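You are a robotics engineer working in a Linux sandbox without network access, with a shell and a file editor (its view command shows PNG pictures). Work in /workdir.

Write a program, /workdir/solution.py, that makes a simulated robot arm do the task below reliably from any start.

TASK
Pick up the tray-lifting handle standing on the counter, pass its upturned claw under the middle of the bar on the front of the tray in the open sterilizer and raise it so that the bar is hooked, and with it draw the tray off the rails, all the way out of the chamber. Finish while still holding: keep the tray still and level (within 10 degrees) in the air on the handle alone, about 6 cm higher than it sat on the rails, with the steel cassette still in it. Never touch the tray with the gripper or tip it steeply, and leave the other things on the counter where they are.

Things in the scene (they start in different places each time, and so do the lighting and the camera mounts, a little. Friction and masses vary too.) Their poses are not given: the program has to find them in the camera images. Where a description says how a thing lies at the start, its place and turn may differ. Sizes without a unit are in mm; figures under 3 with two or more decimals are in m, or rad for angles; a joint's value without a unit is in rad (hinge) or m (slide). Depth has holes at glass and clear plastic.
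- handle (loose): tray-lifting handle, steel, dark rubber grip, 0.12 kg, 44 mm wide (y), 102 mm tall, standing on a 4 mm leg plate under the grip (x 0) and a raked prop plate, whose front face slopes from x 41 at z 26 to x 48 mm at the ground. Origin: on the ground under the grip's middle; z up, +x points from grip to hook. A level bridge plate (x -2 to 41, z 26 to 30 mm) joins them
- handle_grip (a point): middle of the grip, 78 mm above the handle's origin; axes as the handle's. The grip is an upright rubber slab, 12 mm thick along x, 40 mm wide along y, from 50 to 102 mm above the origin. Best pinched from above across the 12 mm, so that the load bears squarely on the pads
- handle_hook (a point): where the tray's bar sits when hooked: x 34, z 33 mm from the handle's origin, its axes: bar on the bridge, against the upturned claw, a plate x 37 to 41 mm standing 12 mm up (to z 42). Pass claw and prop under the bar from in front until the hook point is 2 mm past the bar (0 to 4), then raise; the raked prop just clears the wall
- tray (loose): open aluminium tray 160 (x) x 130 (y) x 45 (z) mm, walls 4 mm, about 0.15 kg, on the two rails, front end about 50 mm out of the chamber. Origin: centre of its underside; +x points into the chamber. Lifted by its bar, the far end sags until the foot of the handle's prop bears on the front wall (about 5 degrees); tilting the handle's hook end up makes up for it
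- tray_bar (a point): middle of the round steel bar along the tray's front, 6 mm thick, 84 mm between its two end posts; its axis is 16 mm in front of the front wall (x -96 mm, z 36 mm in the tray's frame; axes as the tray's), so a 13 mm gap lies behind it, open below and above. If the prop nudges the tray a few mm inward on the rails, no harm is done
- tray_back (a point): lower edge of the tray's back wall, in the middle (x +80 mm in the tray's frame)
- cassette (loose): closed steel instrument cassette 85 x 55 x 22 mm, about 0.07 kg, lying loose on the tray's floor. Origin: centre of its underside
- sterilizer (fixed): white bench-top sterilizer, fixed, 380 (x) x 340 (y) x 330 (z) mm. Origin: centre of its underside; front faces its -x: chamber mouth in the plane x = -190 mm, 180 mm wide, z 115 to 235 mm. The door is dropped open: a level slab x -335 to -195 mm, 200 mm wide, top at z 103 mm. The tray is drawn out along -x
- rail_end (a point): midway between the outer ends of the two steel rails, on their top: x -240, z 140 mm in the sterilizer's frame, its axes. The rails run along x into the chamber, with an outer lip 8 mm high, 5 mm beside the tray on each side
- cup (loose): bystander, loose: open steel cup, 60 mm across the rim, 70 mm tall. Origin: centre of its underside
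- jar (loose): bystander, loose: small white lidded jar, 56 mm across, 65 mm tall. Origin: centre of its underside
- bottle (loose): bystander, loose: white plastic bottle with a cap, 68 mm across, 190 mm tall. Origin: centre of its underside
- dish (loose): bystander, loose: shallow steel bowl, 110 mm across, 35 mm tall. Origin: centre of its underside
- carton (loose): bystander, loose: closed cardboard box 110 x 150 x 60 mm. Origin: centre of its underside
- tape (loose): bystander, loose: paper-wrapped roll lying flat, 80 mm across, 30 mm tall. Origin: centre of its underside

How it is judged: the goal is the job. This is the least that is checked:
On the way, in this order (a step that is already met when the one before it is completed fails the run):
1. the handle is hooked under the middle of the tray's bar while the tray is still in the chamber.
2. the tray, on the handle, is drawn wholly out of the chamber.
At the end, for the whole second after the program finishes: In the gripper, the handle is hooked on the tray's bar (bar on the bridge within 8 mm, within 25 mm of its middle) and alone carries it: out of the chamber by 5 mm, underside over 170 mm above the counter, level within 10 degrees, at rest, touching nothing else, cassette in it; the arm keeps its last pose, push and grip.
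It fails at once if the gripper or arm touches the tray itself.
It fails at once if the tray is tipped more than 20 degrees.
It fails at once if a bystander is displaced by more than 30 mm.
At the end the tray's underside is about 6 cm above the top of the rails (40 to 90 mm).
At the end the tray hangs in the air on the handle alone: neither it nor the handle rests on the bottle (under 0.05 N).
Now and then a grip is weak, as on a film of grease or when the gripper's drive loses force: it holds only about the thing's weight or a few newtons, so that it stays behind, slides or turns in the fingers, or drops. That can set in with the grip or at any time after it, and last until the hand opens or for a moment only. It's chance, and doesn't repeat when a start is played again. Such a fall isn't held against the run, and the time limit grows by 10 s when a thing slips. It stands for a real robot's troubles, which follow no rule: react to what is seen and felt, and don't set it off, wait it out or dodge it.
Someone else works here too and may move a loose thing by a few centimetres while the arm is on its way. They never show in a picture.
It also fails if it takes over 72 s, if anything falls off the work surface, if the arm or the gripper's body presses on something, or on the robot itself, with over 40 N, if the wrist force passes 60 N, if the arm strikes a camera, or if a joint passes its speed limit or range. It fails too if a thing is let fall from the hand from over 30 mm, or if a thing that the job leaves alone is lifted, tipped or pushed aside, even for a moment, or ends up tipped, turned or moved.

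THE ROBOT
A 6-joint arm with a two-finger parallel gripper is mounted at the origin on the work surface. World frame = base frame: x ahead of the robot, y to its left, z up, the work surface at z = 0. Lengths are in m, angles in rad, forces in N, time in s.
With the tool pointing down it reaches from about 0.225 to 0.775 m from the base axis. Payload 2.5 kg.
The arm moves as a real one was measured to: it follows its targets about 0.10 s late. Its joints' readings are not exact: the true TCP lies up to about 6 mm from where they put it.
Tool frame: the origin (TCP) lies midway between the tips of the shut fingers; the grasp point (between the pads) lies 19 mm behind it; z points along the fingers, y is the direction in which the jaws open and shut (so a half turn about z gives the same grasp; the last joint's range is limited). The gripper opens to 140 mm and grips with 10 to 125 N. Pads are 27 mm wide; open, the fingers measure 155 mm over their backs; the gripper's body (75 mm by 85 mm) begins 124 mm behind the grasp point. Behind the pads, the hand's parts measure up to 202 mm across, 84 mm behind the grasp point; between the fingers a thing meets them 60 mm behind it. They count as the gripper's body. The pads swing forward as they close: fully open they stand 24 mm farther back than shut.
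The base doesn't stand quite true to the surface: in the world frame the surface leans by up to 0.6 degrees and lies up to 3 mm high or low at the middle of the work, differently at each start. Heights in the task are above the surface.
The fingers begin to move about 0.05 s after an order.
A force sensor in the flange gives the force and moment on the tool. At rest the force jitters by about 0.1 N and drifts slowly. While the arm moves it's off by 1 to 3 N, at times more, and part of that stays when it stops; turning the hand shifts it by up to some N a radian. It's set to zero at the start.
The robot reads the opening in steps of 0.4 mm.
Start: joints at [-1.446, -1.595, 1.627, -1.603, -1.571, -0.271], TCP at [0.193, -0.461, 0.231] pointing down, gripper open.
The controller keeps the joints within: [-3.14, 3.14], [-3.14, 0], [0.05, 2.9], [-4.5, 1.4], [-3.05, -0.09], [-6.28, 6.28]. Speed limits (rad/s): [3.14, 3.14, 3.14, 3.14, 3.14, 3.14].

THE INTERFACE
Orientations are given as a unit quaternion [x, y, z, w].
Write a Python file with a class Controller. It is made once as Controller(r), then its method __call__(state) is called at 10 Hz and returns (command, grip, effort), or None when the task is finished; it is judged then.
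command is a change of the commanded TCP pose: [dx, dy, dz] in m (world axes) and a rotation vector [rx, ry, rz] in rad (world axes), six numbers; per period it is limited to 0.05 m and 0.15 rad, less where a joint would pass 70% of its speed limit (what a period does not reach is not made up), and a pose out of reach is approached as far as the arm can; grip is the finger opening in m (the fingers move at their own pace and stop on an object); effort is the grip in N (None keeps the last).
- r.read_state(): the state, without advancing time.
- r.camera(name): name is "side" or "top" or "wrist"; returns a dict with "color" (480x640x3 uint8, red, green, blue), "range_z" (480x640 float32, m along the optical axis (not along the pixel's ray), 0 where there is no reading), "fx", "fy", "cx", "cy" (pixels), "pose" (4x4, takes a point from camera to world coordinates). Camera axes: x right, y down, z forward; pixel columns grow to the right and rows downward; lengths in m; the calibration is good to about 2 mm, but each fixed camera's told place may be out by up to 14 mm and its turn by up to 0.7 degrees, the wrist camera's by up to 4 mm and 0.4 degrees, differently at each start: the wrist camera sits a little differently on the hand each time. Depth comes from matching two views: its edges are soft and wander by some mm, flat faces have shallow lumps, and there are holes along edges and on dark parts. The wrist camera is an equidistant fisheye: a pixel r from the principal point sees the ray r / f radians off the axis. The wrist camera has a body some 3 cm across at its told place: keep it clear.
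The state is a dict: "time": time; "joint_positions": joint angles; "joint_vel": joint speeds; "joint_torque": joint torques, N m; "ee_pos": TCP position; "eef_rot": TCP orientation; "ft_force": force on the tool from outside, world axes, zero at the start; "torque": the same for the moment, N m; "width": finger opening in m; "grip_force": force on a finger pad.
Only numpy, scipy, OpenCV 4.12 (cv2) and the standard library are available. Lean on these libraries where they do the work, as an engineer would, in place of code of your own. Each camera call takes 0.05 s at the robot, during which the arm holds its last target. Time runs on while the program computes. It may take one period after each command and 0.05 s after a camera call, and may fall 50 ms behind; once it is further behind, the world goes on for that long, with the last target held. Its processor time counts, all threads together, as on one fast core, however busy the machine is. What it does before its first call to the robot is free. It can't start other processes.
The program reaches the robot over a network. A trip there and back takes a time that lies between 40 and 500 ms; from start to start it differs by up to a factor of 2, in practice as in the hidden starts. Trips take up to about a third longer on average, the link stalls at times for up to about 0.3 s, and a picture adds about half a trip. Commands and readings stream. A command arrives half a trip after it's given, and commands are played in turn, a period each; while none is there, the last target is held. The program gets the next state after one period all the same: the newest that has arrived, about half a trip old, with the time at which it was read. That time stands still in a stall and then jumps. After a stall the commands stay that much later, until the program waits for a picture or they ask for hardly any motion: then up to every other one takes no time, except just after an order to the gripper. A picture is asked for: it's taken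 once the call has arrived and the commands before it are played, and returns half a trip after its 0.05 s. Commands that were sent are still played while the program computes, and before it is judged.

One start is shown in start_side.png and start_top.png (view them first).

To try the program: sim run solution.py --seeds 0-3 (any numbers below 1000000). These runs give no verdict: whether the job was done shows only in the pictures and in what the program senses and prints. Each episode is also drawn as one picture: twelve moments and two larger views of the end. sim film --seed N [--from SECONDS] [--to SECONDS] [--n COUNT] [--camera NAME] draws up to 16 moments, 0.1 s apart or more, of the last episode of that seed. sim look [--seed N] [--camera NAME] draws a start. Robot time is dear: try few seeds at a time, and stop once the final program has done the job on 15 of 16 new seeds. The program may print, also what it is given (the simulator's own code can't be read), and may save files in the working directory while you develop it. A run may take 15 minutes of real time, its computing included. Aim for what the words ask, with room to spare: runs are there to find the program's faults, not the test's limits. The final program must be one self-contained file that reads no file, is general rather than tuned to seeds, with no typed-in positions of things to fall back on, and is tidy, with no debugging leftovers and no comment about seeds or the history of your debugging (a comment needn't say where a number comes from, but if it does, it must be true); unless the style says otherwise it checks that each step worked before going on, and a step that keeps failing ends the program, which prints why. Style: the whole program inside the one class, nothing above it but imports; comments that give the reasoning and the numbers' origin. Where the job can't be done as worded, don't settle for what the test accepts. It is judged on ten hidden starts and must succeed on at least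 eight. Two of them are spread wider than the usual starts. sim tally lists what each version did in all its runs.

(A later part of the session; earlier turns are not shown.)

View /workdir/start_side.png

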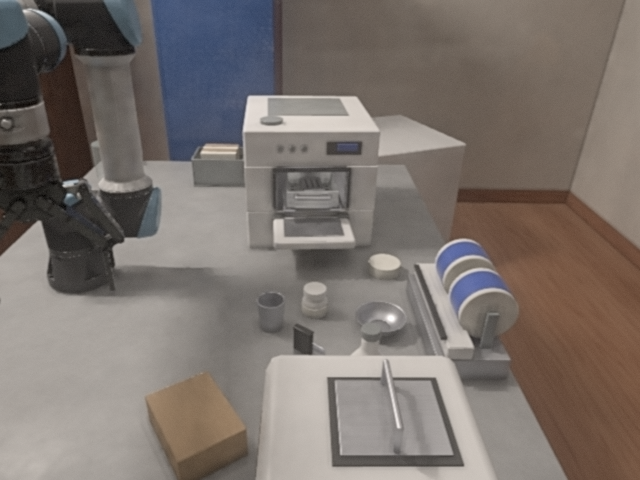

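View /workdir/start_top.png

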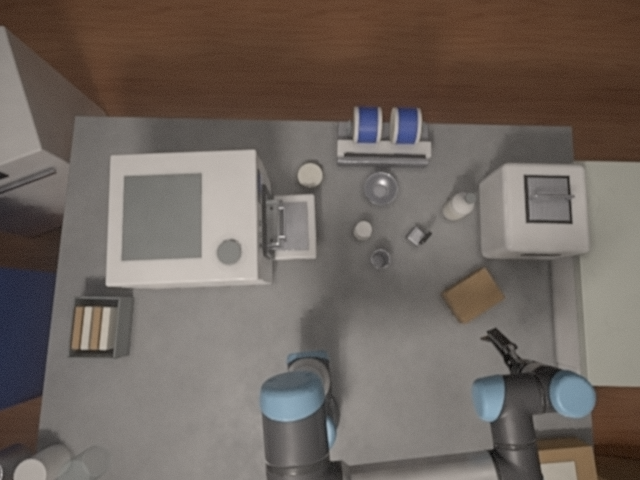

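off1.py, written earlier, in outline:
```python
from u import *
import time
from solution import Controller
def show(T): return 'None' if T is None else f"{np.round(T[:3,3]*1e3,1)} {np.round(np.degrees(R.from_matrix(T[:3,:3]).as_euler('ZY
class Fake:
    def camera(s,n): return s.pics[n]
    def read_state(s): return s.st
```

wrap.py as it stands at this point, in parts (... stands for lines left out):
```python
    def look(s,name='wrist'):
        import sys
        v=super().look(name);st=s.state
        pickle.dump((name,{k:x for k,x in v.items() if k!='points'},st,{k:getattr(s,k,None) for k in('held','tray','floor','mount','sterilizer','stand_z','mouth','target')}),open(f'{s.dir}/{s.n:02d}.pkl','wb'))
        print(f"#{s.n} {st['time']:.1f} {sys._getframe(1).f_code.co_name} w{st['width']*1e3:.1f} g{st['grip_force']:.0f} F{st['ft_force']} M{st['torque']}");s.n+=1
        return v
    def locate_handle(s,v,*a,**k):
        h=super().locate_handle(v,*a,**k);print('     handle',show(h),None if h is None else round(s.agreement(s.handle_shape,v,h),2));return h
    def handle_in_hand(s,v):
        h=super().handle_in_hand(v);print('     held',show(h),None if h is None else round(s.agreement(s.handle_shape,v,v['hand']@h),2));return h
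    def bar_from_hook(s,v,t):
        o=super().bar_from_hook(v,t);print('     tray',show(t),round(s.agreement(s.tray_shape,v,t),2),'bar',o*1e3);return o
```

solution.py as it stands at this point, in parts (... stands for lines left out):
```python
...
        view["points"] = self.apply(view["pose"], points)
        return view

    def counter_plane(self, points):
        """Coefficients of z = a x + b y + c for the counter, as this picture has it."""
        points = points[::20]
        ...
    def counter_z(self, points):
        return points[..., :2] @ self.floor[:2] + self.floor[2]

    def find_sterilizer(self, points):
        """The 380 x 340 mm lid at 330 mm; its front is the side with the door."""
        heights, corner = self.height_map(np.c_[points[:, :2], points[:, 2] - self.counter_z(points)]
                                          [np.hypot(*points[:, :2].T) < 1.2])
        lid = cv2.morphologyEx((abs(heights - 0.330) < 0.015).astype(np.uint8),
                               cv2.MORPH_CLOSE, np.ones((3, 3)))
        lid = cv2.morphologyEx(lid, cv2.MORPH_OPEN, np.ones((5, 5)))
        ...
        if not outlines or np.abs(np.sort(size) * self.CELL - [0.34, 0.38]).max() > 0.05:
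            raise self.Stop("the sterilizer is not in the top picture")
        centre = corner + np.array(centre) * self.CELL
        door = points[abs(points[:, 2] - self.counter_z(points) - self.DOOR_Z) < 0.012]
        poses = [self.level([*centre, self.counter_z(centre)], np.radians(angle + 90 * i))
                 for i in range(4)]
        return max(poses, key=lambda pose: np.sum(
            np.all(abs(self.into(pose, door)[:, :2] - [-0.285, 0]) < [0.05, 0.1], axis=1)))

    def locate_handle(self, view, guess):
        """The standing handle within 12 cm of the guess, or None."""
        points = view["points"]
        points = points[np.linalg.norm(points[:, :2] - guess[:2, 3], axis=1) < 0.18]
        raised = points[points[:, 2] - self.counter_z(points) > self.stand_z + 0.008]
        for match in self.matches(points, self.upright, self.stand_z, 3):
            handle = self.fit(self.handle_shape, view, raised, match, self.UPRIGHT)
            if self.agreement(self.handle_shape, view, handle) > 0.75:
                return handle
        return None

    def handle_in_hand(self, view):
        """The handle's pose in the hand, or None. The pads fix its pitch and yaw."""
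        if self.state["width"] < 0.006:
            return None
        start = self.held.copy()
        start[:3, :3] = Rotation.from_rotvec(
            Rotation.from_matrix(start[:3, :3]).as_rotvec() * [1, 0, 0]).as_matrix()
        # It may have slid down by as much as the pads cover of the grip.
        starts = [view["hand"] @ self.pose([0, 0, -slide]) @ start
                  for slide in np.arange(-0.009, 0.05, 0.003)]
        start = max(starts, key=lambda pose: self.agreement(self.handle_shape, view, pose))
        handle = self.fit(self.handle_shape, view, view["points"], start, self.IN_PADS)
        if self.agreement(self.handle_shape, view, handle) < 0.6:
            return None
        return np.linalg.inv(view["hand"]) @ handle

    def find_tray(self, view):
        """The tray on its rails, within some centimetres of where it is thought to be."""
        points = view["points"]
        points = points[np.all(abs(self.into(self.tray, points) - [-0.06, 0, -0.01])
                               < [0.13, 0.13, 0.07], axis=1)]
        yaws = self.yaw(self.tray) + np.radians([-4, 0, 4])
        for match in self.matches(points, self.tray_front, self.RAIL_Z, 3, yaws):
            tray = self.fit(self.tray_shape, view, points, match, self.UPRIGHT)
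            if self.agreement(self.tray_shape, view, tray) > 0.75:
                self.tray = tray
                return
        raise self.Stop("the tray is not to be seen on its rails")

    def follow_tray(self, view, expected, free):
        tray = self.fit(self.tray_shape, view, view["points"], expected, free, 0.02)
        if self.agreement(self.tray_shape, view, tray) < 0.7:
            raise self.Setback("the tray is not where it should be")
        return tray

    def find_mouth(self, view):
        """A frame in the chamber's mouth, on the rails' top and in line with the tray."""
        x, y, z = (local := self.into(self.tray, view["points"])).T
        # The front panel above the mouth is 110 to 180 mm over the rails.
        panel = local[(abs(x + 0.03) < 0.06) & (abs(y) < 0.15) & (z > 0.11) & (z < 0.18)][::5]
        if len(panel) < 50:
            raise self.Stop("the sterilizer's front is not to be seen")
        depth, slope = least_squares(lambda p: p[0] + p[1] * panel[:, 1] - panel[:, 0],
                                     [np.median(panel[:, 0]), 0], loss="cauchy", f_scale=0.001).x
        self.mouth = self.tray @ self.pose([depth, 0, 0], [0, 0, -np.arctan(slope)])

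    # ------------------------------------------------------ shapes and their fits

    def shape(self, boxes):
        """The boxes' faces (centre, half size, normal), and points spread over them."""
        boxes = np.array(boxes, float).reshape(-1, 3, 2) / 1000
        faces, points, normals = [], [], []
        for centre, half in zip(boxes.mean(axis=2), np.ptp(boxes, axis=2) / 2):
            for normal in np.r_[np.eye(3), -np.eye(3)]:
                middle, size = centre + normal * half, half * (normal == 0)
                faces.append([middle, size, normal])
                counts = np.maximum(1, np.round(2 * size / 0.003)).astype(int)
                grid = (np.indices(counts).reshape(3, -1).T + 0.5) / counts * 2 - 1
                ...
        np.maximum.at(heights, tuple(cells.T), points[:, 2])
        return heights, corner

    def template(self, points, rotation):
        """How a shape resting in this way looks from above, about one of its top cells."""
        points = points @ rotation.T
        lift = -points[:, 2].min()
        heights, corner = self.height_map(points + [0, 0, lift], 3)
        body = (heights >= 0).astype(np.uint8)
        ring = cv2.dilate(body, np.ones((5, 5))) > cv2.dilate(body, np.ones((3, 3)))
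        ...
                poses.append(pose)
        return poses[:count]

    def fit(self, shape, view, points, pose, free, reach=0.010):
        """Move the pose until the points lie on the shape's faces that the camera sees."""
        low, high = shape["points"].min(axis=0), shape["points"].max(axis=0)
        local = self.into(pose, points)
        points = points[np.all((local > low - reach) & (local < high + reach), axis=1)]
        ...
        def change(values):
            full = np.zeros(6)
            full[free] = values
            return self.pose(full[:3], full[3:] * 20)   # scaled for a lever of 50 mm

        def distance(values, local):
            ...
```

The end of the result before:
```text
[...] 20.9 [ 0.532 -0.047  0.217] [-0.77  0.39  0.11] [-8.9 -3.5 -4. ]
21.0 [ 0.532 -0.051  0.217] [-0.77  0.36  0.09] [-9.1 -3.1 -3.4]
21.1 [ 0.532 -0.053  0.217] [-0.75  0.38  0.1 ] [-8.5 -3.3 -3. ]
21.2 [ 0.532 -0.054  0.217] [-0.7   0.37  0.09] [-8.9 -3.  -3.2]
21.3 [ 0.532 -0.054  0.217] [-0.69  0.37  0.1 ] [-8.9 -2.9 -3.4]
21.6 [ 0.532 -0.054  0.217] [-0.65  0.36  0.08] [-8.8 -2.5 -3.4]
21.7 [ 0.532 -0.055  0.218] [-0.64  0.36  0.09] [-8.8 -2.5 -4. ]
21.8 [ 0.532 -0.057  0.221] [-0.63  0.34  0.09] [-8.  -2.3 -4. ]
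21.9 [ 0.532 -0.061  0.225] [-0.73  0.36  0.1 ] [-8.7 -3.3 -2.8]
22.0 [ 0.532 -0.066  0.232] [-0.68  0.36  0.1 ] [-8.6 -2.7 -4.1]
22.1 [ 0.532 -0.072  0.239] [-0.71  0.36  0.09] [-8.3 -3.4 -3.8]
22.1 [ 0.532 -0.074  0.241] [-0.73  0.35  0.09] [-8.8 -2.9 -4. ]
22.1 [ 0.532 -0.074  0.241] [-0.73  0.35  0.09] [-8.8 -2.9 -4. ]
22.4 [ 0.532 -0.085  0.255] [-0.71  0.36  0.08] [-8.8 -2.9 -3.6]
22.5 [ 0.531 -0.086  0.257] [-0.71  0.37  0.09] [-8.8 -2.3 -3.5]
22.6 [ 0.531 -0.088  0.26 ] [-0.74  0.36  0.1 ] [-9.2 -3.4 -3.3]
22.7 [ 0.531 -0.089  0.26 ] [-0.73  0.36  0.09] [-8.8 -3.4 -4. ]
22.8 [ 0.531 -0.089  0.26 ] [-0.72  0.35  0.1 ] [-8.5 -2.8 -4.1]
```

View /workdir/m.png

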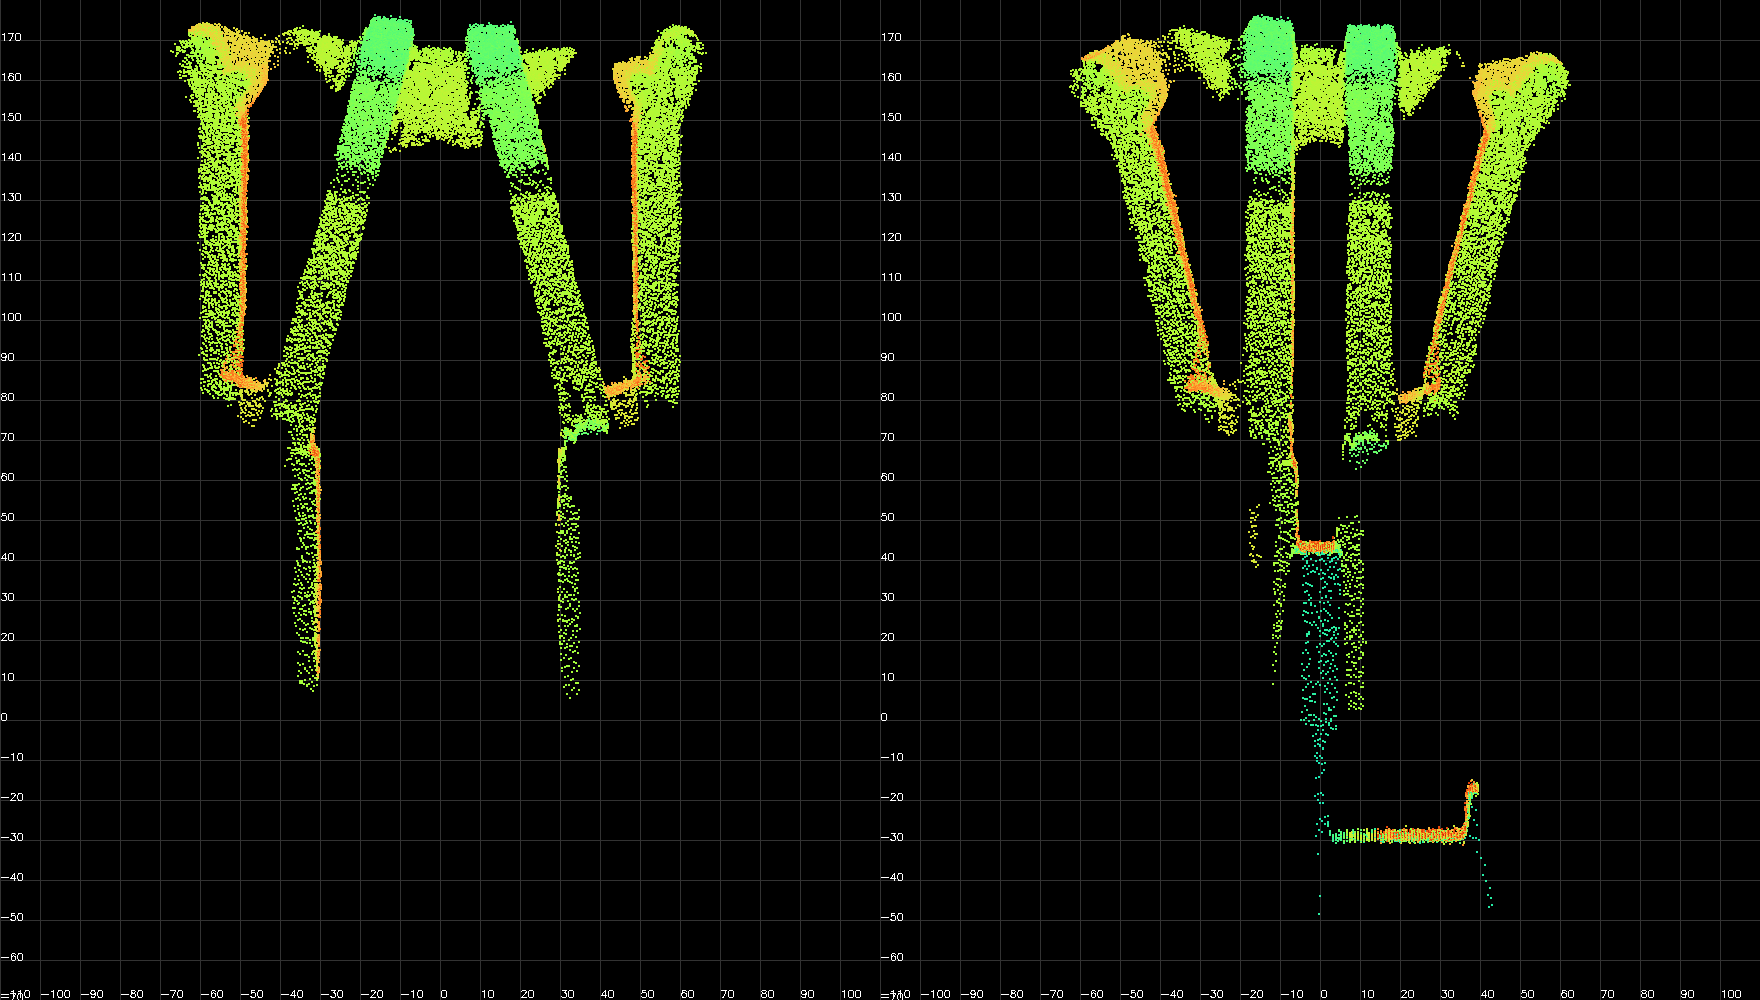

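```bash
cd /workdir; cat > edit1.py <<'E'
src=open('solution.py').read()
tail=src[src.index("    # ------------------------------------------------------ shapes and their fits"):]
ster=src[src.index("    def counter_plane"):src.index("    def locate_handle")]
head='''import itertools

import cv2
import numpy as np
from scipy.optimize import least_squares
from scipy.spatial import cKDTree
from scipy.spatial.transform import Rotation


class Controller:
    """Draws the tray out of the sterilizer with the lifting handle.

    The top camera gives rough places. Everything fine is measured with the wrist
    camera, by fitting the described shapes to its depth picture. Claw and bar show in
    the same picture, so the errors of the arm and of the camera's mount cancel.

    The job is a generator that yields one command a period. Poses are 4x4 matrices.
    The "hand" frame sits at the TCP and has the axes of a squarely held handle:
    x across the jaws towards the hook, z up the fingers.
    """

    class Setback(Exception):
        """A step did not work; the handle is to be set down and taken afresh."""

    class Stop(Exception):
        """Nothing sensible is left to try."""

    # Tool axes in the hand frame. Of the two equal grasps, this one has the wrist
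    # camera a little to the hook's side, where the fingers hide neither claw nor bar.
    TOOL = np.array([[0.0, -1, 0], [-1, 0, 0], [0, 0, -1]])

    # Shapes from the task's description, as boxes: x, y and z ranges in mm.
    HANDLE = [(-6, 6, -20, 20, 50, 102),              # grip
              (-2, 2, -22, 22, 0, 50),                # leg
              (-2, 41, -22, 22, 26, 30),              # bridge
              (37, 41, -22, 22, 26, 42),              # claw
              (38, 42, -22, 22, 17, 26),              # raked prop, in three steps
              (40.5, 44.5, -22, 22, 9, 17),
              (43, 47, -22, 22, 0, 9)]
    TRAY = [(-80, 80, -65, 65, 0, 4),                 # floor
            (-80, -76, -65, 65, 0, 45),               # walls
            (76, 80, -65, 65, 0, 45),
            (-80, 80, -65, -61, 0, 45),
            (-80, 80, 61, 65, 0, 45),
            (-98.5, -93.5, -45, 45, 33.5, 38.5),      # the round 6 mm bar, as a 5 mm square
            (-96, -80, -45, -40, 33.5, 38.5),         # its posts
            (-96, -80, 40, 45, 33.5, 38.5)]
    HOOK = np.array([0.034, 0, 0.033])                # in the handle's frame
    BAR = np.array([-0.096, 0, 0.036])                # in the tray's frame
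    DOOR_Z, RAIL_Z = 0.103, 0.140                     # above the counter
    SAG = np.radians(5)

    CELL = 0.004        # height map cell: a little over a top camera pixel on the counter
    PINCH_Z = 0.047     # fingertips up the handle: the pads cover the whole grip
    OPENING = 0.040     # 14 mm to spare on each side of the grip, yet a slim hand
    EFFORT = 80.0       # firm, as the pads must bear the moment of the loaded tray
    UNDER = 0.019       # hook below the bar going in: the claw's tip passes 7 mm under it
    PAST = 0.0025       # hook past the bar before raising; the task allows 0 to 4 mm
    STANDOFF = 0.030    # hook short of the bar while measuring: the claw is 20 mm off it
    CLEAR = 0.018       # tray above the rails while in the chamber: over the 8 mm lips
    RISE = 0.062        # tray above the rails at the end
    OUT = 0.060         # tray's back wall out of the chamber at the end: past the rails
    REACH = 0.73        # radius kept to when up high, where the reach is less than 0.775
    TRIES = 5

    # Which of a pose's x, y, z, roll, pitch and yaw a fit may change.
    UPRIGHT, IN_PADS, FREE = [0, 1, 2, 5], [1, 2, 3], [0, 1, 2, 3, 4, 5]

    def __init__(self, r):
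        self.r = r
        self.handle_shape = self.shape(self.HANDLE)
        self.tray_shape = self.shape(self.TRAY)
        points = self.handle_shape["points"]
        self.standing = [self.template(points, [0, 0, 0])]
        # A toppled handle lies on either side, on its back, or on its front: there on
        # prop and claw (80 degrees over) or on claw and grip (120 degrees over).
        self.toppled = [self.template(points, np.radians(turn)) for turn in
                        ([90, 0, 0], [-90, 0, 0], [0, -88, 0], [0, 80, 0], [0, 120, 0])]
        # Only the tray's bar and front 40 mm can be seen from above in the chamber.
        points = self.tray_shape["points"]
        self.tray_front = [self.template(points[points[:, 0] < -0.04], [0, 0, 0])]

        self.rays = {}
        self.opening = self.OPENING
        self.held = None        # the handle's pose in the hand, while it is held
        self.jaw_x = 0.0        # where the wrist camera sees the middle of the jaws
        self.weak = 0           # periods for which the grip force has been low
        self.dipped = False     # whether it was low since the handle was last measured
        self.tray = None        # as last seen
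        self.mouth = None       # the chamber's mouth, once the wrist camera has seen it
        self.steps = self.job()

    def __call__(self, state):
        self.state = state
        command = next(self.steps, None)
        return None if command is None else (command, self.opening, self.EFFORT)

    # ------------------------------------------------------------------ the job

    def job(self):
        try:
            self.survey()
            for attempt in range(self.TRIES):
                try:
                    if attempt:
                        yield from self.let_go()
                    yield from self.pick_up()
                    yield from self.hook_bar()
                    yield from self.lift_tray()
                    yield from self.draw_out()
                    return
                except self.Setback as why:
                    print(f"Setback at {self.state['time']:.1f} s: {why}")
            raise self.Stop(f"no success in {self.TRIES} tries")
        except self.Stop as why:
            print(f"Stopped: {why}")

    def survey(self):
        """Rough places of the sterilizer, the handle and tall things, from the top camera."""
        hand = self.hand_pose(self.state)
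        self.mount = np.linalg.inv(hand) @ self.r.camera("wrist")["pose"]
        points = self.look("top")["points"]
        self.floor = self.counter_plane(points)
        self.sterilizer = self.find_sterilizer(points)
        self.target = self.coordinates(hand, 0.0)
        # Keep to what the arm can reach, and leave out the arm: it starts at x < 0.28.
        points = points[(points[:, 0] > 0.28) & (np.hypot(*points[:, :2].T) < 0.95)]
        in_front = points[self.into(self.sterilizer, points)[:, 0] < -0.15]
        self.guesses = self.matches(in_front, self.standing, 0.0, 3)
        if not self.guesses:
            raise self.Stop("the handle is not in the top picture")
        # The wrist camera will see the low things near the hand, and more exactly.
        self.tall = points[(self.height(points) > 0.115) & (points[:, 2] < 0.4)][::3]

    def pick_up(self):
        """Take the handle by its grip, and see that it comes along."""
        handle = yield from self.find_handle()
        if handle[2, 2] < 0.9:
            yield from self.stand_up(handle)
            handle = yield from self.find_handle()
        # Someone may move it meanwhile, so go down only once it is seen right below.
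        for _ in range(4):
            above = handle @ self.pose([-self.jaw_x, 0, 0.130])    # tips 28 mm over the grip
            yield from self.move(above)
            view = self.look()
            handle = self.locate_handle(view, handle)
            if handle is None or handle[2, 2] < 0.9:
                raise self.Setback("lost sight of the standing handle")
            off = np.linalg.inv(above) @ handle
            if np.hypot(off[0, 3] - self.jaw_x, off[1, 3]) < 0.008 and abs(self.yaw(off)) < 0.15:
                break
        else:
            raise self.Setback("the handle does not stay in place")
        self.note_obstacles(view, handle)
        # Next to the tray's bar the fingers open less and keep to the far side of the grip.
        for opening, back in ((self.OPENING, 0.0), (0.026, 0.002)):
            grasp = handle @ self.pose([-self.jaw_x - back, 0, self.PINCH_Z])
            if self.hand_is_clear(grasp, opening, 0.004):
                break
        else:
            raise self.Stop("there is no room for the fingers round the handle's grip")
        yield from self.set_fingers(opening)
        yield from self.move(grasp @ self.pose([0, 0, 0.115 - self.PINCH_Z]), grasp, speed=0.1)
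        view = self.look()
        if self.agreement(self.handle_shape, view, handle) < 0.6:
            raise self.Setback("the handle is not between the fingers")
        yield from self.close_on(handle, view, 0.012)
        self.held[0, 3] = self.jaw_x
        # A short first lift, from which a handle that slips has not far to fall.
        yield from self.move(self.raised(0.012), speed=0.08)
        self.check_hold(self.look(), 0.005, find_jaws=self.mouth is None)

    def find_handle(self):
        """Look with the wrist camera from above each guess in turn."""
        for guess in self.guesses:
            x, y, _ = self.into(self.sterilizer, guess[:3, 3])
            # Over the 190 mm bottle, and the hand's width away from the sterilizer.
            spot = self.apply(self.sterilizer, np.array([min(x, -0.30), y, 0]))
            lookout = self.within_reach(self.level([*spot[:2], 0.26], self.yaw(guess)))
            yield from self.travel(lookout, 0.26)
            view = self.look()
            self.floor = self.counter_plane(view["points"])
            handle = self.locate_handle(view, guess)
            if handle is not None:
                self.note_obstacles(view, handle)
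                self.guesses = [handle, handle @ self.level([0, 0, 0], np.pi)]
                return handle
        raise self.Stop("the handle is nowhere to be seen")

    def close_on(self, handle, view, thickness):
        yield from self.set_fingers(0.0)
        if abs(self.state["width"] - thickness) > 0.005:
            raise self.Setback("the fingers did not close on the handle")
        self.held = np.linalg.inv(view["hand"]) @ handle
        self.weak, self.dipped = 0, False

    def hook_bar(self):
        """Carry the handle to the tray and pass the claw under the bar."""
        if self.tray is None:
            self.tray = self.sterilizer @ self.pose([-0.160, 0, 0])    # front 50 mm out
            self.tray[2, 3] += self.RAIL_Z - self.height(self.tray[:3, 3])
        # The top camera may be 3 cm out, so the first stop is well back and up.
        first = self.hand_for(self.hooked(self.tray, -0.065, 0.015))
        x, y, _ = self.into(first, self.target[:3])
        if x > 0 and abs(y) < 0.1 and self.target[2] > self.DOOR_Z:
            # Taken from the door, the claw must come out from under the bar before it rises.
            yield from self.move(self.pose(-x * first[:3, 0]) @ self.commanded(), settle=0)
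        yield from self.travel(first, max(first[2, 3], self.carrying_height(first)))
        view = self.look()
        self.floor = self.counter_plane(view["points"])
        self.find_tray(view)
        self.find_mouth(view)
        self.check_hold(view, find_jaws=True)

        yield from self.move(self.hand_for(self.hooked(self.tray, -self.STANDOFF, -self.UNDER)),
                             speed=0.12)
        view = self.look()
        self.check_hold(view, find_jaws=True)
        self.find_tray(view)
        for _ in range(3):
            yield from self.move(self.hand_for(self.hooked(self.tray, self.PAST, -self.UNDER)),
                                 speed=0.06)
            view = self.look()
            self.check_hold(view)
            self.follow_tray(view, [self.tray], self.UPRIGHT)
            x, y, _ = self.bar_from_hook(view)
            if -0.0045 < x < -0.001 and abs(y) < 0.005:
                self.on_rails = self.tray
                return
        raise self.Setback("the claw does not come to lie behind the bar")

    def lift_tray(self):
        """Raise the hook to the bar, then the tray just off its rails."""
        # The hook end tilts up by the angle of sag as the tray's weight comes on.
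        self.tilt = self.SAG
        yield from self.move(self.hand_for(self.hooked(self.tray, self.PAST, -0.004)),
                             self.hand_for(self.hooked(self.tray, 0, self.CLEAR, self.tilt)),
                             speed=0.04)
        view = self.look()
        self.check_hold(view)
        self.check_tray(view)
        if self.into(self.on_rails, self.tray[:3, 3])[2] < 0.004:
            raise self.Setback("the tray did not come off its rails")

    def draw_out(self):
        """Straight out along the rails, and up once the tray's back is past the mouth."""
        def hand(x, up):
            return self.hand_for(self.hooked(self.mouth @ self.pose([x, 0, up]), 0, 0, self.tilt))

        end = -0.080 - self.OUT     # the tray's origin is 80 mm from its back wall
        for _ in range(4):
            x, _, z = self.into(self.mouth, self.tray[:3, 3])
            if z > self.CLEAR / 2:
                # Hanging free, the tray shows its true sag: make up what is left of it.
                self.tilt = np.clip(self.tilt - np.arcsin(self.tray[2, 0]), 0, 3 * self.SAG)
            way = [self.within_reach(hand(end, self.RISE), 0.76)]
            if x > -0.110:
                way.insert(0, hand(end + 0.015, self.CLEAR))
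            if z < self.CLEAR / 2:
                way.insert(0, hand(x, self.CLEAR))
            try:
                yield from self.move(*way, speed=0.09, settle=4, turn_speed=0.2,
                                     moment=self.state["torque"] if z > self.CLEAR / 2 else None)
            except self.Setback as why:
                print(f"Halted at {self.state['time']:.1f} s: {why}")
                yield from self.wait(3)
            view = self.look()
            # After a slip it is safer to go on than to go back, if the grip is firm again.
            self.check_hold(view, np.inf)
            self.check_tray(view)
            lean = np.degrees(np.arccos(min(1.0, self.tray[2, 2])))
            x, _, z = self.into(self.mouth, self.tray[:3, 3])
            if lean < 4 and abs(z - self.RISE) < 0.008 and x < -0.100:
                print(f"Done: tray {-1e3 * (x + 0.080):.0f} mm out of the chamber, "
                      f"{1e3 * z:.0f} mm above the rails, {lean:.1f} degrees off level")
                return
        raise self.Stop("the tray does not come to hang level at its height")

    # ------------------------------------------------------------------- checks

    def feel(self, moment):
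        """Called each period of a move with the handle in hand."""
        if self.state["width"] < 0.006:
            raise self.Setback("the handle has left the fingers")
        self.weak = self.weak + 1 if self.grip_is_weak() else 0
        self.dipped |= self.weak > 0
        if self.weak > 2:
            raise self.Setback("the grip has lost its force")
        # The tray's moment reads about 0.6 N m, and wanders by 0.1 N m in motion.
        if moment is not None and np.linalg.norm(self.state["torque"] - moment) > 0.35:
            raise self.Setback("the tray's load has changed")

    def grip_is_weak(self):
        return self.state["grip_force"] < 0.5 * self.EFFORT

    def check_hold(self, view, allowed=0.003, find_jaws=False):
        """Measure the handle in the hand; a setback if the grip is not to be trusted."""
        held = self.handle_in_hand(view, find_jaws)
        if held is None:
            raise self.Setback("the handle is not to be seen in the fingers")
        slip = np.linalg.norm((self.apply(held, self.HOOK) - self.apply(self.held, self.HOOK))[1:])
        self.held, self.jaw_x = held, held[0, 3]
        if self.grip_is_weak():
            raise self.Setback("the grip has lost its force")
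        # A short slide during a dip of the force that has passed is no reason to regrasp.
        if slip > max(allowed, 0.015 * self.dipped):
            raise self.Setback("the handle has slipped in the fingers")
        self.dipped = False

    def check_tray(self, view):
        """Measure the tray, which should hang in the hook, level or sagging."""
        handle = view["hand"] @ self.held
        at_bar = self.level(self.apply(handle, self.HOOK), self.yaw(handle))
        self.follow_tray(view, [at_bar @ self.pose([0, 0, 0], [0, pitch, 0]) @ self.pose(-self.BAR)
                                for pitch in (0, self.SAG, -self.SAG)], self.FREE)
        x, y, z = self.bar_from_hook(view)
        if np.hypot(x, z) > 0.006 or abs(y) > 0.015:
            raise self.Setback("the bar is not in the hook")

    def bar_from_hook(self, view):
        return self.into(view["hand"] @ self.held, self.apply(self.tray, self.BAR)) - self.HOOK

    # ----------------------------------------------------------------- recovery

    def let_go(self):
        """Set the handle down if it is still held; either way, note where to look for it."""
        yield from self.wait(3)
        view = self.look()
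        here = view["hand"]
        self.guesses = [here, here @ self.level([0, 0, 0], np.pi)]
        if self.held is not None and self.state["width"] > 0.006:
            self.held = self.handle_in_hand(view)
            if self.held is None:
                raise self.Stop("cannot see how the handle sits in the fingers")
            # From here on the grip is known to be poor, and a halt would not help.
            if self.mouth is not None and self.into(self.mouth, here[:3, 3])[0] > -0.30 \\
                    and self.height((here @ self.held)[:3, 3]) > self.DOOR_Z - 0.005:
                yield from self.leave_tray(view)
                yield from self.set_down(self.DOOR_Z)
            else:
                yield from self.move_to_free_spot()
                yield from self.set_down(0.0)
        else:
            self.held = None
            # Shut fingers are drawn up before they open, as the tray may be right by them.
            if self.state["width"] > 0.006:
                yield from self.set_fingers(max(self.opening, self.state["width"] + 0.014))
            yield from self.move(self.raised(0.07), settle=0)
        self.opening = self.OPENING

    def leave_tray(self, view):
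        """Put the tray back on its rails, unhook it, and bring the handle over the door."""
        def go(*handles, speed=0.06):
            yield from self.move(*map(self.hand_for, handles), speed=speed, careful=False)

        handle = view["hand"] @ self.held
        at_bar = self.level(self.apply(handle, self.HOOK), self.yaw(handle))
        self.follow_tray(view, [self.tray, at_bar @ self.pose(-self.BAR)], self.FREE)
        x, _, z = self.bar_from_hook(view)
        if x < 0.008 and z < 0.014:     # the claw is up behind the bar
            drawn, _, up = self.into(self.on_rails, self.tray[:3, 3])
            way = [self.hooked(self.on_rails, 0, self.CLEAR, self.SAG)] * int(drawn < -0.015)
            if way and abs(up - self.CLEAR) > 0.008:
                way.insert(0, self.hooked(self.on_rails, drawn, self.CLEAR, self.SAG))
            yield from go(*way, self.hooked(self.on_rails, 0.001, -0.004),
                          self.hooked(self.on_rails, 0.001, -self.UNDER))
            view = self.look()
            self.find_tray(view)
            self.held = self.handle_in_hand(view)
            if self.held is None:
                raise self.Setback("the handle has left the fingers")
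        # With the hook 12 mm short of the bar the fingers have room to open, and the
        # handle's leg is still over the door. One that has slid onto the door is not lifted.
        below = min(-self.UNDER, max(-0.036, -self.bar_from_hook(view)[2]))
        yield from go(self.hooked(self.tray, -0.012, below))

    def move_to_free_spot(self):
        """Bring the held handle, upright, to 12 mm over the nearest free bit of counter."""
        now = self.commanded() @ self.held
        upright = Rotation.align_vectors([[0, 0, 1]], [now[:3, 2]])[0].as_matrix() @ now[:3, :3]
        nearest = cKDTree(self.obstacles[:, :2])
        seen = cKDTree(self.bare_counter[:, :2])
        steps = np.arange(-6, 7) * 0.03
        options = sorted(itertools.product(steps, steps, np.radians([0, 45, -45, 90, -90, 180])),
                         key=lambda option: np.hypot(*option[:2]) + 0.05 * abs(option[2]))
        for dx, dy, turn in options:
            xy = now[:2, 3] + [dx, dy]
            spot = self.level([*xy, self.counter_z(xy) + 0.012], self.yaw(upright) + turn)
            middle = self.apply(spot, np.array([0.02, 0, 0]))[:2]
            if nearest.query(middle)[0] < 0.045 or seen.query(middle)[0] > 0.04:
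                continue
            hand = self.hand_for(spot)
            regrasp = spot @ self.pose([0, 0, self.PINCH_Z - 0.012])
            if not (self.in_reach(hand) and self.in_reach(regrasp)
                    and self.hand_is_clear(regrasp, self.OPENING)):
                continue
            way = self.way_to(hand, self.state["width"] + 0.02)
            if way:
                yield from self.move(*way, speed=0.15, careful=False)
                return
        raise self.Stop("there is no free spot to set the handle down")

    def set_down(self, surface):
        """Lower the handle to 1.5 mm over a surface this high, open, and draw back."""
        view = self.look()
        self.held = self.handle_in_hand(view)
        if self.held is None:
            raise self.Setback("the handle has left the fingers")
        self.floor = self.counter_plane(view["points"])
        now = view["hand"] @ self.held
        spot = self.level([*now[:2, 3], self.counter_z(now[:2, 3]) + surface + 0.0015],
                          self.yaw(now))
        yield from self.move(self.hand_for(spot), speed=0.04, careful=False)
        self.held = None
        yield from self.set_fingers(self.state["width"] + 0.018)
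        yield from self.move(self.commanded() @ self.pose([0, 0, 0.09]), speed=0.15, settle=0)
        self.guesses = [spot, spot @ self.level([0, 0, 0], np.pi)]

    def stand_up(self, handle):
        """Pinch the toppled handle at a slant, turn it about the jaws' axis, set it down."""
        up = handle[2, :3]      # the vertical, in the handle's frame
        if abs(up[1]) > 0.7:    # on its side: across the grip's 12 mm
            jaws, middle, thickness = np.array([1.0, 0, 0]), np.array([0, 0, 0.076]), 0.012
        else:                   # on its back or front: across the bridge's 44 mm
            jaws, middle, thickness = np.array([0, 1.0, 0]), np.array([0.022, 0, 0.032]), 0.044
        across = np.cross(jaws, [0, 0, 1])
        across *= np.sign(across @ up)
        opening = thickness + 0.026
        # The quarter turn is shared between the hand's slant now and at setting down.
        grasps = []
        for slant, side in itertools.product(np.radians([45, 60]), (1, -1)):
            along = np.sin(slant) * across + [0, 0, np.cos(slant)]
            grasp = self.pose(middle - 0.019 * along)     # the grasp point is 19 mm up the pads
            grasp[:3, :3] = np.c_[side * jaws, np.cross(along, side * jaws), along]
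            grasp = handle @ grasp
            # The lower corner of the 27 mm wide pads stays 6 mm over what the handle lies on.
            lowest = self.apply(handle, self.handle_shape["points"])[:, 2].min()
            grasp[2, 3] = max(grasp[2, 3], lowest + 0.006 + 0.0135 * abs(grasp[2, 1]))
            # The camera, on the hand's -y side, is best on top, and the turn is best short.
            turn = abs(self.coordinates(grasp, self.target[3])[3] - self.target[3])
            if grasp[2, 2] > 0.4 and self.in_reach(grasp):
                grasps.append((slant + 0.05 * turn, grasp))
        for _, grasp in sorted(grasps, key=lambda item: item[0]):
            way = self.way_to(grasp, opening)
            if way:
                break
        else:
            raise self.Stop("the handle has toppled where the hand cannot get at it")
        self.opening = opening
        yield from self.move(*way[:-1], self.pose([0, 0, 0.05]) @ grasp)
        # The arm's own error changes with the slant, so measure again from here.
        view = self.look()
        again = self.fit(self.handle_shape, view, self.above(view, lowest + 0.005), handle, self.FREE)
        if self.agreement(self.handle_shape, view, again) < 0.6:
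            raise self.Setback("lost sight of the toppled handle")
        grasp[:3, 3] += self.apply(again, middle) - self.apply(handle, middle)
        yield from self.move(grasp, speed=0.06)
        yield from self.close_on(again, self.look(), thickness)
        yield from self.move_to_free_spot()
        yield from self.set_down(0.0)
        self.opening = self.OPENING

    # ------------------------------------------------------------- keeping clear

    def note_obstacles(self, view, handle):
        """All that stands on the counter but the handle, and where the counter is bare."""
        # Points smeared across a depth edge hang in the air and are left out.
        points = view["points"][view["smooth"]][::5]
        own = np.all(abs(self.into(handle, points) - [0.021, 0, 0.05]) < [0.034, 0.028, 0.06], axis=1)
        own[own] = cKDTree(self.apply(handle, self.handle_shape["points"])).query(points[own])[0] < 0.008
        height = self.height(points)
        near = np.linalg.norm(points[:, :2] - handle[:2, 3], axis=1) < 0.4
        self.obstacles = np.r_[points[near & ~own & (height > 0.008)],
                               self.tall[np.linalg.norm(self.tall[:, :2] - handle[:2, 3], axis=1) > 0.13]]
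        self.bare_counter = points[near & (abs(height) < 0.005)]

    def hand_is_clear(self, hand, opening, margin=0.008):
        """Whether the hand, and the handle if held, touch no obstacle at this pose."""
        half = 500 * opening
        # In mm, from the robot's description and the wrist camera's view of the fingers.
        boxes = np.array([(-half - 8, half + 8, -14, 14, 0, 70),          # pads
                          (-half - 38, half + 38, -20, 20, 70, 143),      # finger links
                          (-68, 68, -40, 40, 143, 245),                   # body
                          (-10, 30, -98, -58, 204, 244),                  # camera
                          (-130, 130, -130, 130, 285, 400)]) / 1000       # room for the wrist
        parts = [(hand, box) for box in boxes]
        if self.held is not None:
            parts.append((hand @ self.held, np.array([-6, 48, -22, 22, 0, 102]) / 1000))
        for pose, box in parts:
            local = self.into(pose, self.obstacles)
            if np.all((local > box[::2] - margin) & (local < box[1::2] + margin), axis=1).sum() > 3:
                return False
        return True

    def in_reach(self, hand):
        """Whether the arm, with a UR5e's link lengths, can take this pose with some ease."""
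        wrist = hand[:3, 3] + 0.344 * hand[:3, 2]       # where the last two axes cross
        radius = np.hypot(*wrist[:2])
        if radius < 0.27 or np.hypot(*hand[:2, 3]) < 0.3:
            return False
        lean = np.arctan2(hand[:2, 2] @ wrist[:2] / radius, hand[2, 2])
        span = np.hypot(np.sqrt(radius ** 2 - 0.133 ** 2) - 0.1 * np.cos(lean),
                        wrist[2] + 0.1 * np.sin(lean) - 0.163)
        return 0.25 < span < 0.80

    def way_to(self, goal, opening):
        """Up, across and down to the goal, as low as is clear; None if no height is."""
        if not self.hand_is_clear(goal, opening, 0.005):
            return None
        here = self.commanded()
        for lift in (0.0, 0.05, 0.10, 0.16, 0.22):
            start, end = here.copy(), goal.copy()
            start[2, 3] = end[2, 3] = goal[2, 3] + lift
            if self.held is None:
                start[2, 3] = here[2, 3]
            corners = [self.target]
            for pose in (start, end, goal):
                corners.append(self.coordinates(pose, corners[-1][3]))
            poses = (self.from_coordinates(point) for a, b in zip(corners, corners[1:])
                     for point in np.linspace(a, b, 3 + int(np.abs((b - a) * [50, 50, 50, 6, 6, 6]).max()))[1:])
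            # An empty hand comes down from 10 cm or more; a handle needs room to turn in.
            least = 0.10 if self.held is None else 0.05 * (here[:3, 2] @ goal[:3, 2] < 0.95)
            if lift >= least and all(self.in_reach(pose) and self.hand_is_clear(pose, opening, 0.004)
                                     for pose in poses):
                return [start, end, goal]
        return None

    def carrying_height(self, goal):
        """TCP height at which the held handle clears what lies along the way to the goal."""
        start, way = self.target[:2], goal[:2, 3] - self.target[:2]
        points = self.obstacles[self.into(self.sterilizer, self.obstacles)[:, 0] < -0.335]
        along = np.clip((points[:, :2] - start) @ way / (way @ way + 1e-9), 0, 1)
        # 120 mm: the hand's half width, and room for a thing that is moved meanwhile.
        near = np.linalg.norm(points[:, :2] - start - along[:, None] * way, axis=1) < 0.12
        return min(points[near, 2].max(initial=0.0), 0.2) + 0.025 + self.PINCH_Z

    # ------------------------------------------------------------------- motion

    def hooked(self, tray, past, up, tilt=0.0):
        """Handle pose with the hook so far past and above the bar, hook end tilted up."""
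        at_bar = self.level(self.apply(tray, self.BAR), self.yaw(tray))
        return at_bar @ self.pose([past, 0, up], [0, -tilt, 0]) @ self.pose(-self.HOOK)

    def hand_for(self, handle):
        return handle @ np.linalg.inv(self.held)

    def raised(self, by):
        return self.pose([0, 0, by]) @ self.commanded()

    def within_reach(self, hand, reach=REACH):
        hand = hand.copy()
        if hand[2, 3] > 0.22:
            hand[:2, 3] *= min(1.0, reach / np.hypot(*hand[:2, 3]))
        return hand

    def travel(self, goal, height):
        """Up to the height, across, and down to the goal."""
        start, end = self.commanded(), goal.copy()
        start[2, 3] = end[2, 3] = height
        way = [self.within_reach(start)] * int(self.target[2] < height - 0.04)
        yield from self.move(*way, self.within_reach(end), goal)

    def move(self, *hands, speed=0.22, turn_speed=0.9, settle=3, careful=True, moment=None):
        """Straight legs through the poses, each easing in and out, at the given mean speeds.

        The peaks, 1.57 times the mean, stay under the limits per period. Each leg starts
        two periods before the last one ends, which rounds the corner by a few mm. The
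        settling periods let the arm, which is 0.1 s late, arrive before the next picture.
        """
        origin = corner = self.target
        legs, clock = [], 0
        for hand in hands:
            way = self.coordinates(hand, corner[3]) - corner
            seconds = max(np.linalg.norm(way[:3]) / speed, np.abs(way[3:]).max() / turn_speed)
            count = int(10 * seconds) + 3
            legs.append((way, clock, count))
            corner, clock = corner + way, clock + count - 2
        for i in range(1, clock + 3 + settle):
            if careful and self.held is not None:
                self.feel(moment)
            before = self.commanded()
            self.target = origin + sum(way * np.sin(np.pi / 2 * np.clip((i - begin) / count, 0, 1)) ** 2
                                       for way, begin, count in legs)
            after = self.commanded()
            turn = Rotation.from_matrix(after[:3, :3] @ before[:3, :3].T).as_rotvec()
            yield np.r_[after[:3, 3] - before[:3, 3], turn]

    def wait(self, periods):
        for _ in range(periods):
            yield np.zeros(6)

    def set_fingers(self, opening):
        """Order the opening and wait until the fingers are there or press on something."""
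        self.opening = opening
        for _ in range(20):
            if abs(self.state["width"] - opening) < 0.002 or (opening == 0 and not self.grip_is_weak()):
                return
            yield from self.wait(1)

    def commanded(self):
        return self.from_coordinates(self.target)

    def from_coordinates(self, coordinates):
        hand = self.pose(coordinates[:3])
        hand[:3, :3] = Rotation.from_euler("ZYX", coordinates[3:]).as_matrix()
        return hand

    def coordinates(self, hand, near_yaw):
        """Position, yaw, pitch and roll. The yaw is taken the short way round, but never
        much over half a turn from the sterilizer's, which keeps the last joint in range."""
        angles = Rotation.from_matrix(hand[:3, :3]).as_euler("ZYX")
        angles[0] += 2 * np.pi * np.round((near_yaw - angles[0]) / (2 * np.pi))
        beyond = angles[0] - self.yaw(self.sterilizer)
        if abs(beyond) > np.pi + 0.5:
            angles[0] -= 2 * np.pi * np.sign(beyond)
        return np.r_[hand[:3, 3], angles]

    def hand_pose(self, state):
        hand = self.pose(state["ee_pos"])
        hand[:3, :3] = Rotation.from_quat(state["eef_rot"]).as_matrix() @ self.TOOL.T
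        return hand

    # ----------------------------------------------------------- finding things

    def look(self, name="wrist"):
        """A picture with its points in the world; for the wrist, without the hand's own."""
        view = dict(self.r.camera(name))
        self.state = self.r.read_state()
        depth = view["range_z"]
        if name not in self.rays:
            row, column = np.indices(depth.shape)
            x, y = (column - view["cx"]) / view["fx"], (row - view["cy"]) / view["fy"]
            angle = np.hypot(x, y) + 1e-9
            stretch = np.tan(angle) / angle if name == "wrist" else 1.0
            self.rays[name] = np.dstack([x * stretch, y * stretch, np.ones_like(x)]).astype(np.float32)
        points, keep = self.rays[name] * depth[..., None], depth > 0
        if name == "wrist":
            view["hand"] = view["pose"] @ np.linalg.inv(self.mount)
            x, y, z = np.abs(cv2.transform(points, self.mount[:3])[..., :2]).transpose(2, 0, 1)[0], 0, 0
            local = cv2.transform(points, self.mount[:3])
            x, y, z = abs(local[..., 0]), abs(local[..., 1]), local[..., 2]
            # The pads are 27 mm wide; all limits allow for the mount's 4 mm of error.
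            half = self.state["width"] / 2
            own = (((z > -0.006) & (y < 0.018) & (x > half - 0.005) & (x < half + 0.014))
                   | ((z > 0.062) & (y < 0.045) & (x < half + 0.065)))
            own = cv2.dilate((own & keep).astype(np.uint8), np.ones((5, 5))) > 0
            keep &= ~own
            # What a period did not reach is not made up, so take up where the arm is.
            behind = np.linalg.norm(view["hand"][:3, 3] - self.target[:3])
            if behind > 0.0015 and np.abs(self.state["joint_vel"]).max() < 0.015:
                self.target = self.coordinates(view["hand"], self.target[3])
        view["points"] = cv2.transform(points, view["pose"][:3])[keep].astype(float)
        view["smooth"] = cv2.morphologyEx(depth, cv2.MORPH_GRADIENT, np.ones((3, 3)))[keep] < 0.008
        return view

    def above(self, view, z):
        return view["points"][view["points"][:, 2] > z]

'''.replace("            x, y, z = np.abs(cv2.transform(points, self.mount[:3])[..., :2]).transpose(2, 0, 1)[0], 0, 0\n","")
ster=ster.replace('''    def find_sterilizer''','''    def height(self, points):
        return points[..., 2] - self.counter_z(points)

    def find_sterilizer''').replace('''        heights, corner = self.height_map(np.c_[points[:, :2], points[:, 2] - self.counter_z(points)]
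                                          [np.hypot(*points[:, :2].T) < 1.2])
''','''        points = points[np.hypot(*points[:, :2].T) < 1.2]
        heights, corner = self.height_map(np.c_[points[:, :2], self.height(points)])
''').replace("points[:, 2] - self.counter_z(points) - self.DOOR_Z","self.height(points) - self.DOOR_Z")
mid='''    def locate_handle(self, view, guess):
        """The handle near the guess, standing or toppled, on the counter or the door."""
        points = view["points"]
        points = points[np.linalg.norm(points[:, :2] - guess[:2, 3], axis=1) < 0.2]
        surfaces = [0.0] if self.tray is None else [0.0, self.DOOR_Z]
        for templates, count in ((self.standing, 2), (self.toppled, 3)):
            best, found = 0.75, None
            for surface in surfaces:
                raised = points[self.height(points) > surface + 0.007]
                for match in self.matches(points, templates, surface, count):
                    handle = self.fit(self.handle_shape, view, raised, match, self.UPRIGHT
                                      if templates is self.standing else self.FREE)
                    agreement = self.agreement(self.handle_shape, view, handle)
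                    if agreement > best:
                        best, found = agreement, handle
                    if best > 0.88:
                        return found
            if found is not None:
                return found
        return None

    def handle_in_hand(self, view, find_jaws=False):
        """The handle's pose in the hand, or None.

        Between the pads it can only slide, or turn about the jaws' axis. Its x shows the
        error of the camera's mount, and is measured only where no bar is near the claw.
        """
        if self.state["width"] < 0.006:
            return None
        # The pads have squared it: one of its axes now lies along the jaws' axis.
        across = self.held[0, :3]
        axis = np.sign(across) * (abs(across) == abs(across).max())
        start = self.held.copy()
        start[:3, :3] = Rotation.align_vectors([axis], [across])[0].inv().apply(start[:3, :3]) \\
            if False else start[:3, :3] @ Rotation.align_vectors([across], [axis])[0].as_matrix()
        free = [0] * find_jaws + self.IN_PADS
        for turns in ([0.0], np.radians(np.arange(-60, 61, 10))):
            starts = [view["hand"] @ self.pose([0, 0, -slide], [turn, 0, 0]) @ start
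                      for slide in np.arange(-0.009, 0.055, 0.004) for turn in turns]
            best = max(starts, key=lambda pose: self.agreement(self.handle_shape, view, pose))
            handle = self.fit(self.handle_shape, view, view["points"], best, free, axes=view["hand"])
            if self.agreement(self.handle_shape, view, handle) > 0.65:
                return np.linalg.inv(view["hand"]) @ handle
        return None

    def find_tray(self, view):
        """The tray on its rails, within some centimetres of where it is thought to be."""
        points = view["points"]
        points = points[np.all(abs(self.into(self.tray, points) - [-0.06, 0, -0.01])
                               < [0.15, 0.13, 0.07], axis=1)]
        yaws = self.yaw(self.tray) + np.radians([-4, 0, 4])
        for match in self.matches(points, self.tray_front, self.RAIL_Z, 3, yaws):
            tray = self.fit(self.tray_shape, view, points, match, self.UPRIGHT)
            if self.agreement(self.tray_shape, view, tray) > 0.75:
                self.tray = tray
                return
        raise self.Stop("the tray is not to be seen on its rails")

    def follow_tray(self, view, expected, free):
        """The tray, starting from whichever expected pose the picture bears out best."""
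        start = max(expected, key=lambda pose: self.agreement(self.tray_shape, view, pose))
        tray = self.fit(self.tray_shape, view, view["points"], start, free, 0.02)
        if self.agreement(self.tray_shape, view, tray) < 0.7:
            raise self.Setback("the tray is not where it should be")
        self.tray = tray

'''.replace('''Rotation.align_vectors([axis], [across])[0].inv().apply(start[:3, :3]) \\
            if False else ''','')
mouth=src[src.index("    def find_mouth"):src.index("    # ------------------------------------------------------ shapes")]
mouth=mouth.replace('''        x, y, z = (local := self.into(self.tray, view["points"])).T
''','''        local = self.into(self.tray, view["points"])
        x, y, z = local.T
''').replace("(abs(x + 0.03) < 0.06)","(abs(x) < 0.10)")
tail=tail.replace('''    def template(self, points, rotation):
        """How a shape resting in this way looks from above, about one of its top cells."""
''','''    def template(self, points, rotation_vector):
        """How a shape resting turned like this looks from above, about one of its top cells."""
        rotation = Rotation.from_rotvec(rotation_vector).as_matrix()
''').replace('''        heights, corner = self.height_map(
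            np.c_[points[:, :2], points[:, 2] - self.counter_z(points) - base], 35)''','''        heights, corner = self.height_map(np.c_[points[:, :2], self.height(points) - base], 35)''')
tail=tail.replace('''free, reach=0.010):
        """Move the pose until the points lie on the shape's faces that the camera sees."""
''','''free, reach=0.010, axes=None):
        """Move the pose until the points lie on the shape's faces that the camera sees.

        The free directions are the shape's own, or those of the frame given as axes.
        """
        frame = np.eye(4) if axes is None else np.linalg.inv(pose) @ axes
        inverse = np.linalg.inv(frame)
''').replace("            return self.pose(full[:3], full[3:] * 20)   # scaled for a lever of 50 mm","            return frame @ self.pose(full[:3], full[3:] * 20) @ inverse    # turns: 50 mm lever")
open('solution.py','w').write(head+ster+mid+mouth+tail)
E
cp solution.py v1.py; python3 edit1.py
python3 - <<'E'
s=open('/workdir/wrap.py').read()
s=s.replace("k!='points'","k not in('points','smooth')").replace("'stand_z',","'obstacles','guesses',").replace("def handle_in_hand(s,v):\n        h=super().handle_in_hand(v)","def handle_in_hand(s,v,*a):\n        h=super().handle_in_hand(v,*a)").replace("def bar_from_hook(s,v,t):\n        o=super().bar_from_hook(v,t);","def bar_from_hook(s,v):\n        o=super().bar_from_hook(v);t=s.tray;")
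open('/workdir/wrap.py','w').write(s)
E
cat > off2.py <<'E'
from off1 import *
def load(d,i): return pickle.load(open(f'{d}/{i:02d}.pkl','rb'))
def setup(d,i):
    n,v,st,at=load(d,i);f=Fake();c=Controller(f)
    for k,x in at.items():
        if x is not None: setattr(c,k,x)
    f.pics={n:v};f.st=st;return c,c.look(n)
if __name__=='__main__':
  for d in sorted(glob.glob('d/r17650*')):
    n,top,st,at=load(d,0);f=Fake();c=Controller(f);c.state=st;f.st=st
    f.pics={'top':top,'wrist':{'pose':c.hand_pose(st)@at['mount']}};c.survey();print(d,show(c.guesses[0]),len(c.tall));tall=c.tall;g=c.guesses[0]
    c,v=setup(d,2);c.tall=tall;t=time.process_time();h=c.locate_handle(v,g);c.note_obstacles(v,h);print(show(h),len(c.obstacles),c.hand_is_clear(h@c.pose([0,0,.047]),.04,.004),c.carrying_height(c.sterilizer@c.pose([-.355,0,0])),time.process_time()-t)
    for i in range(4,11):
        try:c,v=setup(d,i)
        except FileNotFoundError: break
        if c.held is None: break
        if i>4 and H is not None:c.held=H
        t=time.process_time();H=c.handle_in_hand(v,i<7);print('  ',i,show(H),H is not None and c.agreement(c.handle_shape,v,v['hand']@H),round(time.process_time()-t,3))
        if i>=8: c.held=H;c.check_tray(v);print('      ',show(c.tray),c.bar_from_hook(v)*1e3)
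E
OMP_NUM_THREADS=1 python3 off2.py
```

```text
d/r17650_3885 [721.6  30.3   3.6] [-105.    0.    0.] 12398
[713.9  31.8   1.3] [-118.1    0.     0. ] 25882 False 0.17405873101949693 0.10745082000000006
   4 [  0.2  -0.4 -54.2] [-0.   0.  -0.5] 0.8625592417061612 0.056
   5 [ -0.1  -0.4 -54.2] [-0.   0.  -0.5] 0.916256157635468 0.053
   6 [ -0.4  -0.3 -54.3] [-0.   0.  -0.5] 0.9753694581280788 0.06
   7 [ -0.4  -0.1 -54.2] [-0.   0.  -0.2] 0.9673202614379085 0.044
   8 [ -0.4  -0.5 -54.3] [-0.   0.  -0.5] 0.9347826086956522 0.05
       [538.6 211.3 160.7] [88.3 -0.5  0.5] [-1.393  -0.2333 -0.3748]
   9 [ -0.4  -0.5 -54.3] [-0.   0.  -0.5] 0.9314285714285714 0.052
       [534.7  75.4 161.9] [88.8  0.4 -0.1] [-1.5557  0.1275  0.1622]
   10 [ -0.4   0.1 -54.3] [-0.   0.  -0.1] 0.9540229885057471 0.048
       [534.2  40.7 206.2] [89. -0. -0.] [-1.5901 -0.5262  0.0932]
d/r17650_3889 [ 478.7 -303.2    8.5] [30.  0.  0.] 11565
[ 472.7 -302.6   -7.8] [19.8  0.   0. ] 20269 True 0.1359253631234169 0.10954301300000013
d/r17650_3890 [526.6   0.6  -7. ] [165.   0.   0.] 12269
[524.7 -22.4  -2.8] [161.9   0.    0. ] 28246 True 0.17200751167535783 0.12856291200000003
   4 [  3.5   0.6 -54.1] [-0.   0.   0.6] 0.9945054945054945 0.073
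   5 [  3.3   0.7 -54.2] [-0.   0.   0.6] 0.9685863874345549 0.073
   6 [  3.5   1.9 -57.8] [-0.   0.   1.4] 0.9536082474226805 0.071
   7 [  3.5   1.4 -57.8] [0. 0. 1.] 0.9483870967741935 0.048
   8 [  3.5   1.7 -57.8] [0.  0.  1.3] 0.963855421686747 0.052
Traceback (most recent call last):
  File "/workdir/off2.py", line 19, in <module>
    if i>=8: c.held=H;c.check_tray(v);print('      ',show(c.tray),c.bar_from_hook(v)*1e3)
                      ~~~~~~~~~~~~^^^
  File "/workdir/solution.py", line 318, in check_tray
    raise self.Setback("the bar is not in the hook")
solution.Controller.Setback: the bar is not in the hook
```

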